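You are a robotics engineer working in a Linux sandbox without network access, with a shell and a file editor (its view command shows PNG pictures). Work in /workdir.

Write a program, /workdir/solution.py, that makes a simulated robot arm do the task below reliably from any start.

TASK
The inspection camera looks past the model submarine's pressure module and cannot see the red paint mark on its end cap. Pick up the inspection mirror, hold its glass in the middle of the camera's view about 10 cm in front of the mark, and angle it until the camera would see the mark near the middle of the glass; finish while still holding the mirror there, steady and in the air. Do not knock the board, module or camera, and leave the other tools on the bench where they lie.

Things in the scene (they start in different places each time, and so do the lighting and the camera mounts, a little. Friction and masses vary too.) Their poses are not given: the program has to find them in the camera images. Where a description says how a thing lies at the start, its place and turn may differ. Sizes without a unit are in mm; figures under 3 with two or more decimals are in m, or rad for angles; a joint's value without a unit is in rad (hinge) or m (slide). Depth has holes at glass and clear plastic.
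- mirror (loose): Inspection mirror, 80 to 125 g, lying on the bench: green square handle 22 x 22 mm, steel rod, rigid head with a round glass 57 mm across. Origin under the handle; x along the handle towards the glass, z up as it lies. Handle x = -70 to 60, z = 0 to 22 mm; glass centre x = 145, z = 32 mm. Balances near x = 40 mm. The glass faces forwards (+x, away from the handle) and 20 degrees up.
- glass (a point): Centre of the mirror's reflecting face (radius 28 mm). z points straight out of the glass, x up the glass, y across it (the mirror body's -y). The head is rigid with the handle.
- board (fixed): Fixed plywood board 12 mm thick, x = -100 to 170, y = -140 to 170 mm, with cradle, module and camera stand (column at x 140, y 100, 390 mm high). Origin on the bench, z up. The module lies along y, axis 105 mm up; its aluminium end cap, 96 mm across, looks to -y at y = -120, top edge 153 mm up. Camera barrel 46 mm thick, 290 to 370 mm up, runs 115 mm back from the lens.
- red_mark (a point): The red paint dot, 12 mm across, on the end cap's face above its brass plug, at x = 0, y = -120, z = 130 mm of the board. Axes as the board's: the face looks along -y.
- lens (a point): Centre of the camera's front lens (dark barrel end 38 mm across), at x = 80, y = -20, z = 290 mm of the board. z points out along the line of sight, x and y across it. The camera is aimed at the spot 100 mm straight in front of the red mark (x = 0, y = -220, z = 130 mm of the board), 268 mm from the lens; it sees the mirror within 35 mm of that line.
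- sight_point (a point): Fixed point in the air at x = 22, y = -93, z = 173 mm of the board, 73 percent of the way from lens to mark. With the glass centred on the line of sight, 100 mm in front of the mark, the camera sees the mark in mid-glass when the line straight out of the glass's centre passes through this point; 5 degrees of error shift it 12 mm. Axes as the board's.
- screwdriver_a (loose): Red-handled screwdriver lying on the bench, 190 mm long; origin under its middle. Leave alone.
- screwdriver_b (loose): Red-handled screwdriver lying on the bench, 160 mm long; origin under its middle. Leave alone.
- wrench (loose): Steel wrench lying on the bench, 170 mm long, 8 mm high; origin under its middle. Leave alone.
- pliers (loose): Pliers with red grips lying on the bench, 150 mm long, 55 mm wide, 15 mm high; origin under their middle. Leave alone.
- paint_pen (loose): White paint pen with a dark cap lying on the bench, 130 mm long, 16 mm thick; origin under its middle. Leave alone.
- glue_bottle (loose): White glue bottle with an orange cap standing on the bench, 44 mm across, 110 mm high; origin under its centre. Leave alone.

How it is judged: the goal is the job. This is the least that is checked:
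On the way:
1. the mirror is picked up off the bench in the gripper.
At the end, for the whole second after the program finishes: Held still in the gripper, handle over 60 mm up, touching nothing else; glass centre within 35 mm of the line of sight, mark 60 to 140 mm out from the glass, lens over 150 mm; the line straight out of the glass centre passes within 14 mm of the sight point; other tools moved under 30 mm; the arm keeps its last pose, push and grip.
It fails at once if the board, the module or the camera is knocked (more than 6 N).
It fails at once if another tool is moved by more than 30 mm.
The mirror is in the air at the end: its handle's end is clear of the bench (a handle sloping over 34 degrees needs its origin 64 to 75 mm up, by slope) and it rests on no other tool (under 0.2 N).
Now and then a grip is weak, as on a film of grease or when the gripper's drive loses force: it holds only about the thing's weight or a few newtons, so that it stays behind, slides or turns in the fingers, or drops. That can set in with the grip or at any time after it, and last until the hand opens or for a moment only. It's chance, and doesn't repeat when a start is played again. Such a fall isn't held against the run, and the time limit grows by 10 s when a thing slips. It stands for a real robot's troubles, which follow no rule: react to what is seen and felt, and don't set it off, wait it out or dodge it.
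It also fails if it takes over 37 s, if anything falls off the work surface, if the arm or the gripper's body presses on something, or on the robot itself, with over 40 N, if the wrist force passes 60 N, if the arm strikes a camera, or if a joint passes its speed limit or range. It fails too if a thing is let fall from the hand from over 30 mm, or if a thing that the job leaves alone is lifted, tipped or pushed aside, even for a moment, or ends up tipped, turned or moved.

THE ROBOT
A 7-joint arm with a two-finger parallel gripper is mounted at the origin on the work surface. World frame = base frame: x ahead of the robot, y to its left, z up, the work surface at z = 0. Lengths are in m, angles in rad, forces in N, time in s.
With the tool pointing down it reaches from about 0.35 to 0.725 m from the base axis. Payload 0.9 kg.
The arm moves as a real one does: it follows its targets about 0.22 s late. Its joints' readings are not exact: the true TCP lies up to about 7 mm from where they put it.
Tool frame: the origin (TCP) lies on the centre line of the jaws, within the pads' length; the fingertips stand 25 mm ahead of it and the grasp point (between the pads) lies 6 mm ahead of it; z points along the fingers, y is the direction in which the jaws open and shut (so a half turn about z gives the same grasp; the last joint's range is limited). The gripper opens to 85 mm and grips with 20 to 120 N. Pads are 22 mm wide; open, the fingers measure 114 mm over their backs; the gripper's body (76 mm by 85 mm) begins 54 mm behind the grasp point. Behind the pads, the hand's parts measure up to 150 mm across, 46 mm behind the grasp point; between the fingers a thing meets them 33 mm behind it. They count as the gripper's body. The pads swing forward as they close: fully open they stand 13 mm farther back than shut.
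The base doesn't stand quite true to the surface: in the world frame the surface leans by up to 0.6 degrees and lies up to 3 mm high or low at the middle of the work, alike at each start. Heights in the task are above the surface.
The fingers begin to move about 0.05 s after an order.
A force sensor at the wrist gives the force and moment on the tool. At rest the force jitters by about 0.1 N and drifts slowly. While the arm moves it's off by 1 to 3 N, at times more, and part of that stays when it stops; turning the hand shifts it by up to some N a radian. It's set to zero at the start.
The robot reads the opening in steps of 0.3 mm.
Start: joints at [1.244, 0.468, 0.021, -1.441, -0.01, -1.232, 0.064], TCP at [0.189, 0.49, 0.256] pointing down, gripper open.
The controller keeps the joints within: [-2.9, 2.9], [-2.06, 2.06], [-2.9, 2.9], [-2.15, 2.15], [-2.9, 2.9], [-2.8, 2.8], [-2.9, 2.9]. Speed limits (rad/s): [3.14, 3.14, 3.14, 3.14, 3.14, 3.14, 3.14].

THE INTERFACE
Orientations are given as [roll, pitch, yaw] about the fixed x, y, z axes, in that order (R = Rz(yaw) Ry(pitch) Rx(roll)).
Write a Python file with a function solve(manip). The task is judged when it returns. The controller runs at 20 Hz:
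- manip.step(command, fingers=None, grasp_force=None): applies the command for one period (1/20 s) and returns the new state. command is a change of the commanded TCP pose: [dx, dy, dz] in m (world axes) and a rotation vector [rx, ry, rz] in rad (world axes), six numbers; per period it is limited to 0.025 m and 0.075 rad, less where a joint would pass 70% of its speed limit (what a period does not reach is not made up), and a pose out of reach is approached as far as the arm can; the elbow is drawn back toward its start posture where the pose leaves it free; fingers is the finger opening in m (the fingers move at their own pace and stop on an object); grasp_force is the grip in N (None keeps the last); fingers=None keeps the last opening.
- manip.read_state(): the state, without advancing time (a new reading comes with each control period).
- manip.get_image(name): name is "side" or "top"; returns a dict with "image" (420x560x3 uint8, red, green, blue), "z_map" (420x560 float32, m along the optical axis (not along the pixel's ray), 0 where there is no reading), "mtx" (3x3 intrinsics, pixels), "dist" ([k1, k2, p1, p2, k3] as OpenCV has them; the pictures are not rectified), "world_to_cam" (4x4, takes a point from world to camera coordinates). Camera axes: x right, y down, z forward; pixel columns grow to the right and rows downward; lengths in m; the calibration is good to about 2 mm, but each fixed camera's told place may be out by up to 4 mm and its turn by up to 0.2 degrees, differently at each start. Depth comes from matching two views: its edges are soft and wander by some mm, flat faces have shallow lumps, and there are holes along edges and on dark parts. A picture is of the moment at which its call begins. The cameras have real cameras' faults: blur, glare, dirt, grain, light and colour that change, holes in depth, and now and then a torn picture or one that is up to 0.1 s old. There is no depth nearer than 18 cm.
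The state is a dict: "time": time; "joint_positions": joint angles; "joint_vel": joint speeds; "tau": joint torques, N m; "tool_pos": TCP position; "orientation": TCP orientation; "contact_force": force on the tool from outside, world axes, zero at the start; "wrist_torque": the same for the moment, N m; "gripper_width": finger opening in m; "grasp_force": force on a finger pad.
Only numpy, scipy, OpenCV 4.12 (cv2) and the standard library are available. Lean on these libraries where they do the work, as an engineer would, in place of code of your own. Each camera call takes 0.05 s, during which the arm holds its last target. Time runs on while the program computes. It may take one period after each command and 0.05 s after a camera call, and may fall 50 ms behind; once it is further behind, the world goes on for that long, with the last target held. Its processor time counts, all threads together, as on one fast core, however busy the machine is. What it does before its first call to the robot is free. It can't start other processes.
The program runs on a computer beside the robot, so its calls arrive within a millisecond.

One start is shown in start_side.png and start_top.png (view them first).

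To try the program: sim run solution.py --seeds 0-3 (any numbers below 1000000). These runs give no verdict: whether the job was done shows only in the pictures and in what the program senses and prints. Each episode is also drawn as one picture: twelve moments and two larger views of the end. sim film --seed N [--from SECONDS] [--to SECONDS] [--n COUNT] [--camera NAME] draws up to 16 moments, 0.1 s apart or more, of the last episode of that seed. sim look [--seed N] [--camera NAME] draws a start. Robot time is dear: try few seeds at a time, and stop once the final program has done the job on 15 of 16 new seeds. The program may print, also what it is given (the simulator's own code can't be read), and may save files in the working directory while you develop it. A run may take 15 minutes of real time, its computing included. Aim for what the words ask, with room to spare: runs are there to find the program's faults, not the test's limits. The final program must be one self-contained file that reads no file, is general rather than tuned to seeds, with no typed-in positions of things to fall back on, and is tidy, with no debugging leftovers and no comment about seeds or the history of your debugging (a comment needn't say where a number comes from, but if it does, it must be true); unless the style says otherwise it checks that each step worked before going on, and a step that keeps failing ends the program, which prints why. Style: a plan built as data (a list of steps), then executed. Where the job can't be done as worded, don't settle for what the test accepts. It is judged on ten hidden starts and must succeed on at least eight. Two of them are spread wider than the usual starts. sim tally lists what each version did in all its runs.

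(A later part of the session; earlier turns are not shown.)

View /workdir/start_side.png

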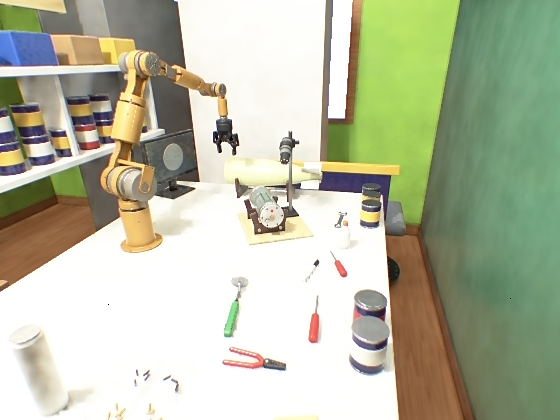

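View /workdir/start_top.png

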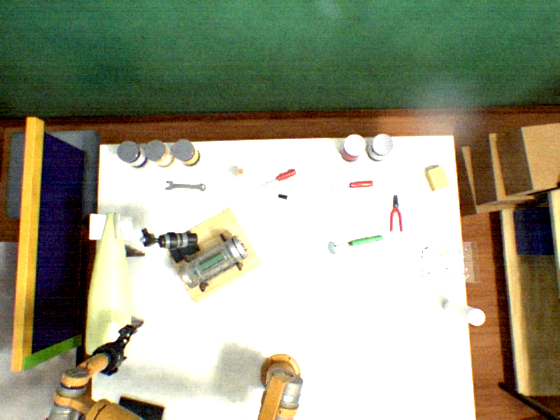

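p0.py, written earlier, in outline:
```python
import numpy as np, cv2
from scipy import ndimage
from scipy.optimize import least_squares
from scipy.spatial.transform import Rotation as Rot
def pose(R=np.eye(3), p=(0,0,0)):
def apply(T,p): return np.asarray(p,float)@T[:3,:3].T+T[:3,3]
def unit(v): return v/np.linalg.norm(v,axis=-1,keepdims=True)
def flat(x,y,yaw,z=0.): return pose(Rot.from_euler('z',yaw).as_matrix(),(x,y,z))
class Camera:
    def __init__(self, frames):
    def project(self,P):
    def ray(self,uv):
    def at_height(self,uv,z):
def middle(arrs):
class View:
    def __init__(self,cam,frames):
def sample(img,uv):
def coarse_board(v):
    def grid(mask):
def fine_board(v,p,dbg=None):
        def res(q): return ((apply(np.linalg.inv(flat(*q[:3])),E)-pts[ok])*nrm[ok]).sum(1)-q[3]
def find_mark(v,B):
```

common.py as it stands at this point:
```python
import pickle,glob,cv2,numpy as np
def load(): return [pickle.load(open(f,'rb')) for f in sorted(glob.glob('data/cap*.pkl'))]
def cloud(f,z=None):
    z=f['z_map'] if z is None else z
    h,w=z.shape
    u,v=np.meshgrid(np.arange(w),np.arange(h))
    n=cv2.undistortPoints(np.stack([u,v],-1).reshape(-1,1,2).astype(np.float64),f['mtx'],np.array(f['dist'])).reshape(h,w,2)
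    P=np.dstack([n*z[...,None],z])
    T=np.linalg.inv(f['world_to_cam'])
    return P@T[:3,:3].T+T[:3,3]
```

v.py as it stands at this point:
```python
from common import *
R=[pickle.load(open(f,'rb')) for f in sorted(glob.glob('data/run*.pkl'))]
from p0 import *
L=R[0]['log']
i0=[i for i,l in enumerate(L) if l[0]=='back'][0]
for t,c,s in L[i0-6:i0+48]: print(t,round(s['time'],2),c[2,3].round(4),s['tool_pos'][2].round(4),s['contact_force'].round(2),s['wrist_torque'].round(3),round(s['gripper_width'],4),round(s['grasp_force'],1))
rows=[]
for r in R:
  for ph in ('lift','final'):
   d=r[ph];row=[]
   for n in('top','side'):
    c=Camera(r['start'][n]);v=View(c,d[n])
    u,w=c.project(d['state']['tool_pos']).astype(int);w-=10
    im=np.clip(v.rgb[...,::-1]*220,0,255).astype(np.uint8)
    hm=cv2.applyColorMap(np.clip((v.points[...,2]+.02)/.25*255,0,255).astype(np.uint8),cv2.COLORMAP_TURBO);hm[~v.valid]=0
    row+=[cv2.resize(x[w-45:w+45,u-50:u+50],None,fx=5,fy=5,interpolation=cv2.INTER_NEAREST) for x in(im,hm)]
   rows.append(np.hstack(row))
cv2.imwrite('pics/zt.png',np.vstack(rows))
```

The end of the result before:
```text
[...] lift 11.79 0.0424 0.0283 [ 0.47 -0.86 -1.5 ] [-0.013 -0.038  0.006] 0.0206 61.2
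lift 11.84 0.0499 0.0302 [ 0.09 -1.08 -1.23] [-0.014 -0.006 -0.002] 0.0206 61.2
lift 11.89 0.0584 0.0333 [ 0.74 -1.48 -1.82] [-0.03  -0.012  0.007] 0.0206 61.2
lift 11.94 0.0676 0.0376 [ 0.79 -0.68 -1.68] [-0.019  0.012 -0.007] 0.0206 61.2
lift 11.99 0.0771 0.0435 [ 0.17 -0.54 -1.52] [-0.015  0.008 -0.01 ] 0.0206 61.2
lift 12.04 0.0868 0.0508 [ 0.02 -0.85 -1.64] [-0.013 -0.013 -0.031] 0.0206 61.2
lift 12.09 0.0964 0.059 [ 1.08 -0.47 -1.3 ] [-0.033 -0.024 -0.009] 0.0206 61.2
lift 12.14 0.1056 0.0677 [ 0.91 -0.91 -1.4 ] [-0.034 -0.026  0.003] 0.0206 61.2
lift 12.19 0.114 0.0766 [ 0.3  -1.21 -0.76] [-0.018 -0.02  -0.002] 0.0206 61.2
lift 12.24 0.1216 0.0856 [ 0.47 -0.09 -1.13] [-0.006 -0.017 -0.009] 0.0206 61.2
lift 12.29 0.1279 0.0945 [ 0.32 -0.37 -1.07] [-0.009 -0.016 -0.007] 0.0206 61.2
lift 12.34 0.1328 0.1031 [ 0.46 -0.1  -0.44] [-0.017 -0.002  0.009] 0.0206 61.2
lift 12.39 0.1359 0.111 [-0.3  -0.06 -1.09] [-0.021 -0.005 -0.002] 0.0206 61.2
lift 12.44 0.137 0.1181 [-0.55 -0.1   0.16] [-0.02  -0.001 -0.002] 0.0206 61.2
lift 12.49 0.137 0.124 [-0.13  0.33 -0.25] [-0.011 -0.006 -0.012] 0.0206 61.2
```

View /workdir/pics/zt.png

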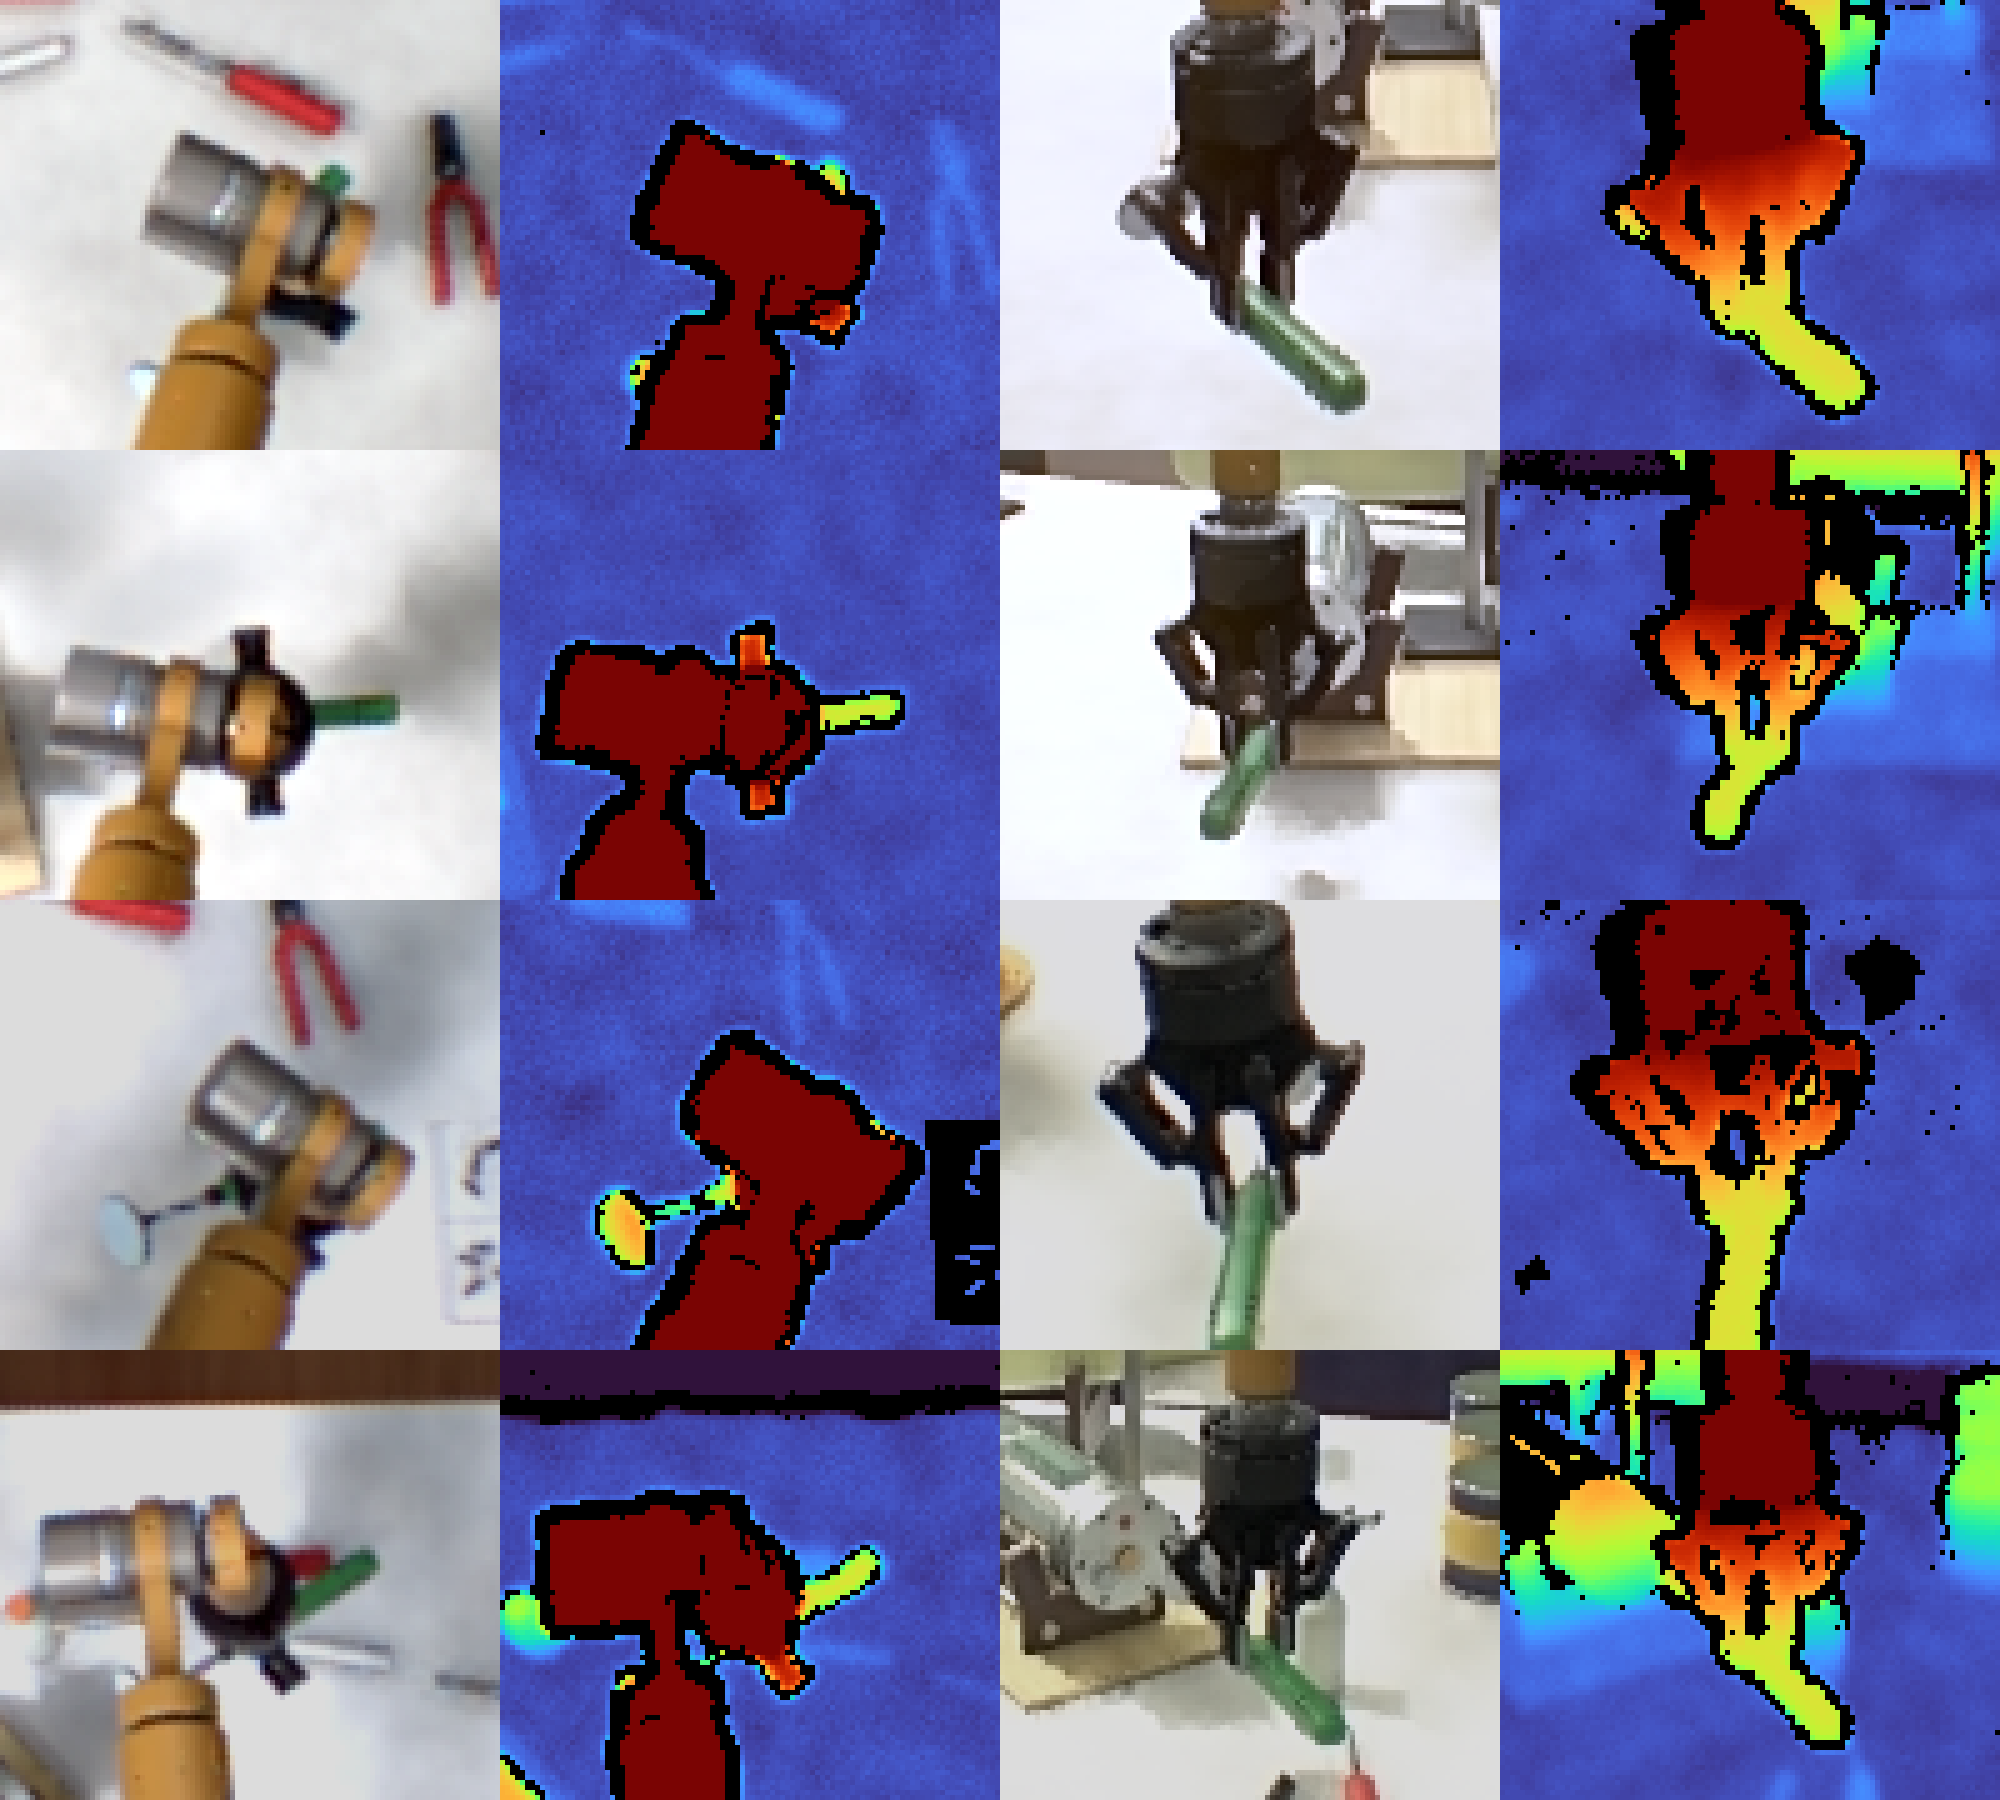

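```bash
cd /workdir; cat > p1.py <<'E'
from p0 import *
HC=np.array([-.005,0,.011]); HH=np.array([.065,.011,.011]); RND=.007
def edges(view,cue,P,N,reach,floor):
    """Offsets along N at which cue falls from its inside to its outside level."""
    s=np.linspace(-reach,reach,25)
    uv=view.cam.project(P[:,None]+s[:,None]*N[:,None]); w=sample(cue,uv)
    lo=w[:,-4:].mean(1); w=np.maximum.accumulate(w[:,::-1],1)[:,::-1]
    hi=w[:,3]
    off=s[0]+(s[1]-s[0])*(np.clip((w-lo[:,None])/np.maximum(hi-lo,1e-3)[:,None],0,1).sum(1)-.5)
    return off,(hi-lo>floor)&(abs(lo)<.6*hi),uv
def outline(cam,M,held):
    ray=unit(apply(np.linalg.inv(M),cam.T[:3,3])-HC)
    side=unit(np.cross([1.,0,0],ray)); along=np.cross(ray,side)
    st=np.arange(-.058,.052,.004); a=np.radians(np.arange(-60,61,15))[:,None]
    ends=[np.cos(a)*along*e+np.sin(a)*side for e in ((-1,) if held else (-1,1))]
    if held: st=st[st<.015]
    N=np.vstack([np.tile(side,(len(st),1)),np.tile(-side,(len(st),1))]+ends)
    P=HC+np.clip(N*8,-1,1)*(HH-RND)+RND*N
    P[:2*len(st),0]=np.tile(st,2)
    return P,N
def sdf(p):
    q=abs(p-HC)-(HH-RND)
    return np.linalg.norm(np.maximum(q,0),axis=1)+np.minimum(q.max(1),0)-RND
def twist(x,c):
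    R=Rot.from_rotvec(x[3:6]).as_matrix(); return pose(R,x[:3]+c-R@c)
def fit(views,M0,sig,held,wd=1.,we=1.,dbg=None):
    piv=np.array([.036,0,.011]); x=np.zeros(6+2*len(views))
    for reach in(.014,.010,.010):
        M=M0@twist(x,piv); obs=[]
        for v in views:
            P,N=outline(v.cam,M,held); Pw,Nw=apply(M,P),N@M[:3,:3].T
            o=v.cam.T[:3,3]; ray=unit(Pw-o); Nw=unit(Nw-ray*(Nw*ray).sum(1,keepdims=True))
            cue=v.rgb[...,1]-(v.rgb[...,0]+v.rgb[...,2])/2-abs(v.rgb[...,0]-v.rgb[...,2])/4
            off,ok,uv=edges(v,cue,Pw,Nw,reach,.04)
            zc=apply(np.linalg.inv(v.cam.T),Pw)[:,2]
            near=ndimage.map_coordinates(np.where(v.valid,v.depth,9),[uv[...,1],uv[...,0]],order=0)
            ok&=near.min(1)>zc-.035
            E=Pw+off[:,None]*Nw; r=unit(E-o); Np=unit(Nw-r*(Nw*r).sum(1,keepdims=True))
            m=ndimage.binary_erosion(cue>.05)&v.valid
            Q=v.points[m]; q=apply(np.linalg.inv(M),Q); Q=Q[(sdf(q)<.012)&(q[:,0]<(.012 if held else .06))]
            obs.append((P[ok],E[ok],Np[ok],Q,o))
        def parts(x):
            M=M0@twist(x,piv); Mi=np.linalg.inv(M); out=[]
            for i,(P,E,N,Q,o) in enumerate(obs):
                out.append((((E-apply(M,P))*N).sum(1)-x[6+2*i])/.002*we)
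                out.append(sdf(apply(Mi,Q+unit(Q-o)*x[7+2*i]))/.008*wd)
            return out
        f=lambda x:np.concatenate(parts(x)+[x[:6]/sig,x[6::2]/.002,x[7::2]/.003])
        x=least_squares(f,x,loss='soft_l1',f_scale=.7,x_scale=.01).x
    if dbg is not None: dbg.append(obs)
    return M0@twist(x,piv),x,[(len(p),round(float(np.sqrt(np.mean(p**2))),2) if len(p) else 0) for p in parts(x)]
def setup(d):
    C={n:Camera(d[n]) for n in('top','side')};V={n:View(C[n],d[n]) for n in C}
    B=flat(*fine_board(V['top'],coarse_board(V['top'])[1:]))
    m,_,_=find_mark(V['side'],B); c=C['side']; r=c.ray(m)[0]; e=apply(B,MARK)-c.T[:3,3]; c.T[:3,3]+=e-r*(e@r)
    V['side']=View(c,d['side'])
    return C,V,B
E
cat > v.py <<'E'
from common import *
from p1 import *
np.set_printoptions(suppress=True,linewidth=200)
def spose(s): return pose(Rot.from_euler('xyz',s['orientation']).as_matrix(),s['tool_pos'])
def fm(x): return np.r_[x[:3]*1e3,np.degrees(x[3:6]),x[6:]*1e3].round(1)
R=[pickle.load(open(f,'rb')) for f in sorted(glob.glob('data/run*.pkl'))]
sig=np.array([.02,.02,.02,.01,.2,.2])
for d in load():
    C,V,B=setup(d);M=flat(*handle(V['top'])[0])
    _,x,i=fit(list(V.values()),M,sig,False);print('bench',fm(x),i)
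rows=[]
for r in R:
    C,V,B=setup(r['start'])
    G=r['G'].copy();G[2,3]=.0295
    for ph in('lift','final'):
        V=[View(C[n],r[ph][n]) for n in C]
        M=np.linalg.inv(r['W'])@spose(r[ph]['state'])@np.linalg.inv(G)
        for wd,we in((0,1),(1,.1),(1,1)):
            dbg=[];M1,x,i=fit(V,M,sig,True,wd,we,dbg);print(ph,wd,we,fm(x),i)
        row=[]
        for v,(P,E,N,Q,o) in zip(V,dbg[0]):
            u,w=v.cam.project(apply(M1,[-.02,0,.011])).astype(int)-30
            im=cv2.resize(np.clip(v.rgb[w:w+60,u:u+60,::-1]*220,0,255).astype(np.uint8),None,fx=8,fy=8,interpolation=cv2.INTER_CUBIC)
            for pts,col in((apply(M1,outline(v.cam,M1,False)[0]),(255,0,0)),(E,(0,0,255))):
                if len(pts):
                  for p in (v.cam.project(pts)-[u,w]+.5)*8: cv2.circle(im,tuple(p.astype(int)),1,col,-1)
            row.append(im)
        rows.append(np.hstack(row))
cv2.imwrite('pics/zt.png',np.vstack([np.hstack(rows[:2]),np.hstack(rows[2:4])]))
E
python3 v.py
```

View /workdir/pics/zt.png

```text
bench [-0.1 -0.2  0.8  0.1  0.5 -0.  -1.2 -3.3 -1.4 -5.9] [(74, 0.41), (149, 0.35), (74, 0.31), (329, 0.26)]
bench [-1.3 -0.5  2.9 -0.   0.2 -0.5 -1.  -5.  -0.7 -8.6] [(74, 0.29), (168, 0.25), (73, 0.25), (382, 0.19)]
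bench [-3.   2.8 -1.5 -0.   0.1  0.5 -1.8 -0.1 -1.6  4.9] [(74, 0.61), (108, 0.26), (74, 0.42), (270, 0.23)]
bench [-0.3  0.3 -3.4  0.   0.8 -0.2 -1.1 -0.5  0.8  1.3] [(74, 0.26), (158, 0.28), (74, 0.48), (206, 0.24)]
bench [ 0.4  0.5 -2.9  0.   0.3  0.3 -1.3  2.2 -1.1  3. ] [(74, 0.3), (118, 0.33), (74, 0.34), (243, 0.19)]
bench [-1.3 -0.3 -4.1  0.   0.6 -0.3 -0.7  1.3 -1.2  3.5] [(74, 0.37), (153, 0.26), (74, 0.28), (295, 0.22)]
lift 0 1 [ 3.9 -2.2  7.5  0.   0.4 -0.6 -0.1  0.  -0.4  0. ] [(12, 0.47), (9, 0.0), (47, 0.22), (165, 0.0)]
lift 1 0.1 [ 1.2  3.6  9.9  0.  -0.   1.8 -0.1  0.7 -0.2  0.7] [(13, 0.08), (10, 0.76), (47, 0.06), (162, 0.16)]
lift 1 1 [ 3.6 -0.3  9.8  0.  -0.8  0.3 -0.3  0.8 -0.5  3.5] [(11, 0.48), (10, 0.74), (47, 0.23), (165, 0.19)]
final 0 1 [-0.3 -8.6 17.4 -0.  -4.1 -2.3 -2.5  0.  -0.5  0. ] [(36, 0.38), (41, 0.0), (47, 0.2), (87, 0.0)]
final 1 0.1 [ 1.8 -0.5  7.8 -0.   0.4  0.2 -0.3 -1.  -0.2  3. ] [(34, 0.12), (40, 0.3), (42, 0.07), (88, 0.16)]
final 1 1 [-0.1 -4.8 10.2 -0.   0.1 -0.  -2.5 -3.5 -0.5 -1.3] [(36, 0.5), (40, 0.46), (46, 0.21), (87, 0.27)]
lift 0 1 [ 1.8  7.1  2.7  0.  -0.7 -0.8  0.   0.  -1.3  0. ] [(0, 0), (0, 0), (47, 0.19), (237, 0.0)]
lift 1 0.1 [-9.6  4.5  6.7  0.  -1.1 -2.4  0.   0.  -0.5  0.3] [(0, 0), (0, 0), (47, 0.06), (226, 0.16)]
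lift 1 1 [-7.3  6.2  6.2 -0.  -0.4 -0.7 -0.  -0.  -1.5  0.3] [(0, 0), (0, 0), (47, 0.26), (232, 0.18)]
final 0 1 [-1.1  1.4  6.7 -0.  -1.   0.4 -1.5  0.  -0.7  0. ] [(27, 0.25), (55, 0.0), (47, 0.19), (138, 0.0)]
final 1 0.1 [-1.7  0.6  7.   0.  -1.8 -0.1 -0.3 -1.3 -0.3  6.2] [(28, 0.07), (55, 0.48), (47, 0.04), (138, 0.33)]
final 1 1 [-1.2  1.2  6.7  0.  -1.1  0.3 -1.5 -1.9 -0.7  5.7] [(27, 0.25), (55, 0.49), (47, 0.19), (138, 0.34)]
```

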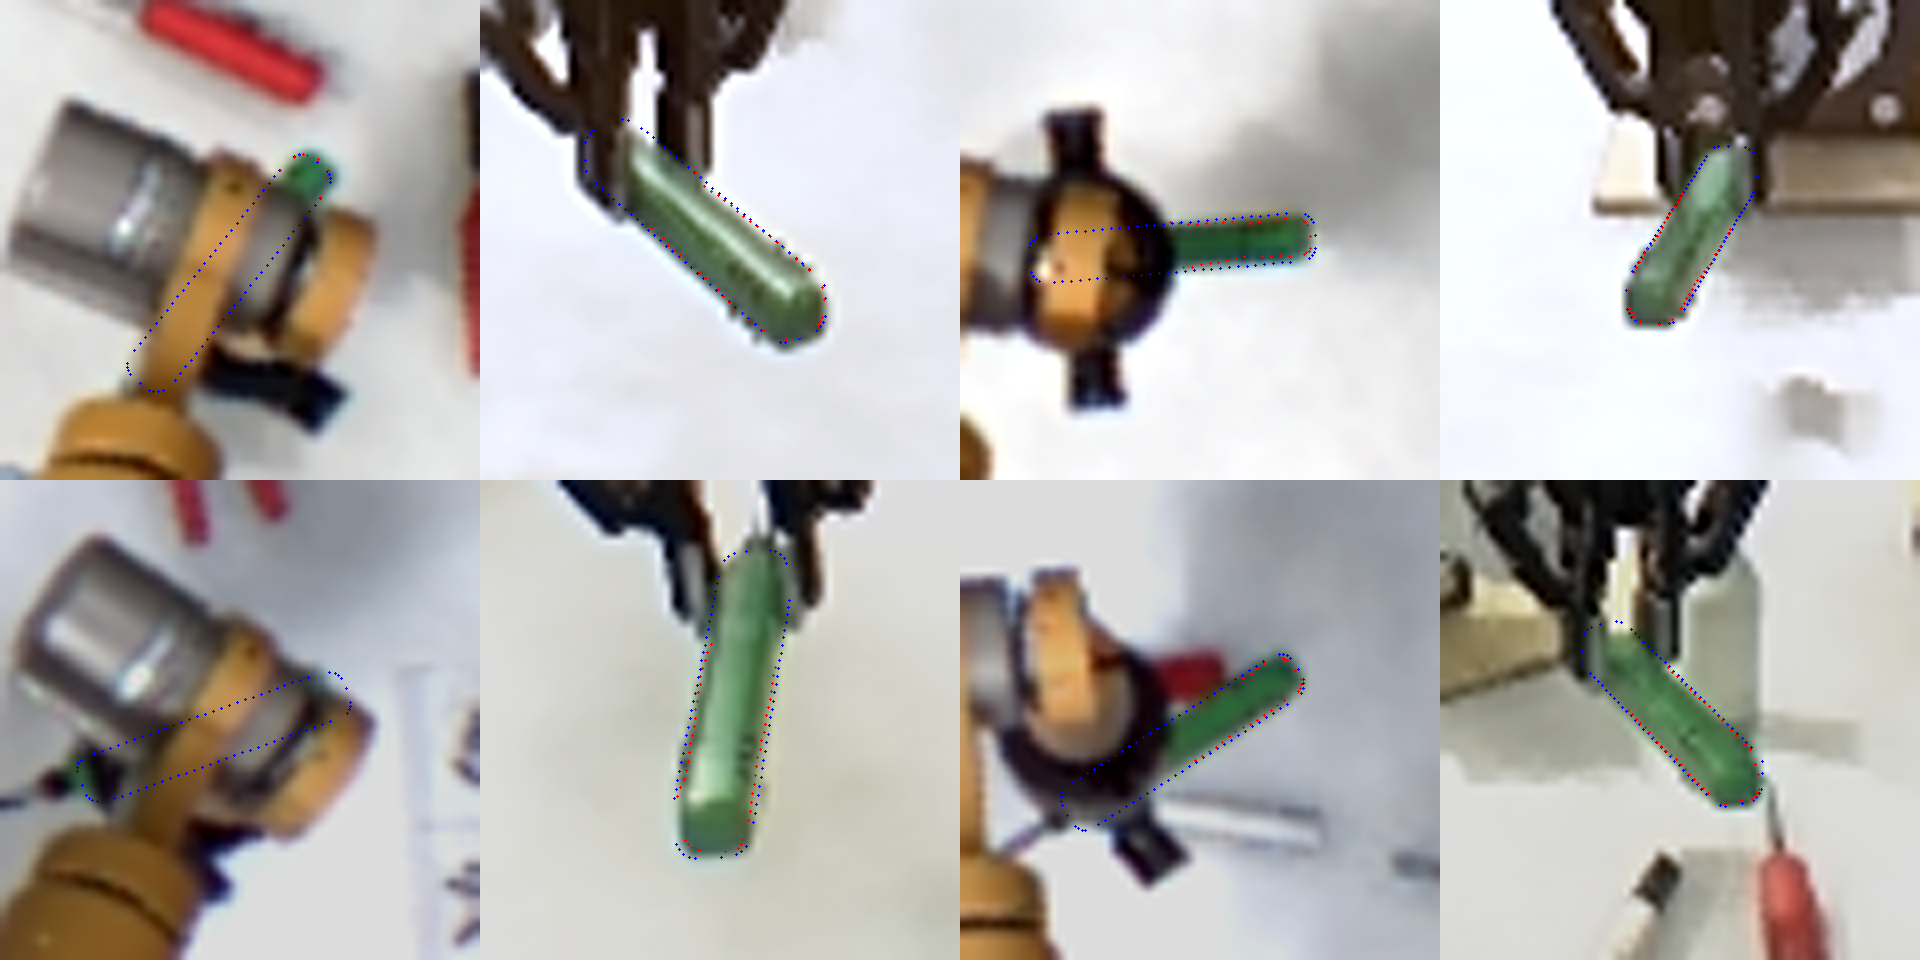

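```bash
cd /workdir; cat > v.py <<'E'
from common import *
from p1 import *
import itertools
np.set_printoptions(suppress=True,linewidth=200)
R=[pickle.load(open(f,'rb')) for f in sorted(glob.glob('data/run*.pkl'))]
S=[l[2] for r in R for l in r['log']][::3]
Q=np.array([s['joint_positions'] for s in S]);P=np.array([s['tool_pos'] for s in S]);O=Rot.from_euler('xyz',[s['orientation'] for s in S])
best=[]
for sg in itertools.product((1,-1),repeat=7):
    r=Rot.identity(len(Q));Rs=[]
    for i in range(7): r=r*Rot.from_euler('zy'[i%2],(sg[i]*Q[:,i])[:,None].ravel());Rs.append(r)
    d=r.inv()*O;e=(d*d.mean().inv()).magnitude().mean();best.append((e,sg,Rs,d.mean().as_rotvec()))
best.sort(key=lambda b:b[0]);e,sg,Rs,d=best[0];print(e,sg,d,best[1][:2])
A=np.concatenate([np.tile(np.eye(3)[:,2:],(len(Q),1,1))]+[Rs[i].as_matrix()[:,:,2:] for i in(1,3,5)],2).reshape(-1,4)
c=np.linalg.lstsq(A,P.ravel(),rcond=None)[0];print(c,(A@c-P.ravel()).std())
for r in R:
  L=r['log'];cm=np.array([l[1][:3,3] for l in L]);p=np.array([l[2]['tool_pos'] for l in L]);F=np.array([l[2]['contact_force'] for l in L])
  for t in('up','mid','over','down','lift','go'):
    m=np.array([l[0]==t for l in L]);print(t,F[m].min(0).round(1),F[m].max(0).round(1))
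E
python3 v.py
```

```text
5.471740191698869e-16 (1, 1, 1, -1, 1, -1, 1) [0.         0.         3.14108959] (np.float64(0.014233439240067374), (1, -1, 1, 1, 1, 1, 1))
[0.60084704 0.43839235 0.33658668 0.62240906] 0.015485341333675618
up [-0.9 -0.9 -1.7] [0.9 1.  1.6]
mid [-1.8 -1.8 -1.9] [1.3 2.  1.4]
over [-2.  -2.6 -2.7] [1.8 0.7 1.4]
down [-0.5 -1.4 -0.6] [ 1.7 -0.3  0.7]
lift [-0.6 -1.5 -1.8] [1.1 0.3 1.3]
go [-1.  -2.6 -1.8] [1.1 0.1 1. ]
up [-0.9 -0.3 -1.5] [0.7 2.  2.5]
mid [-2.2 -1.4 -2.2] [0.9 1.3 1.8]
over [-1.6 -0.8 -1.8] [1.5 1.9 1.5]
down [-1.6 -0.7 -0.7] [0.  0.8 1.3]
lift [-1.1 -0.4 -1.9] [0.2 1.1 1.3]
go [-1.3 -0.7 -2.1] [0.3 1.6 0.4]
```

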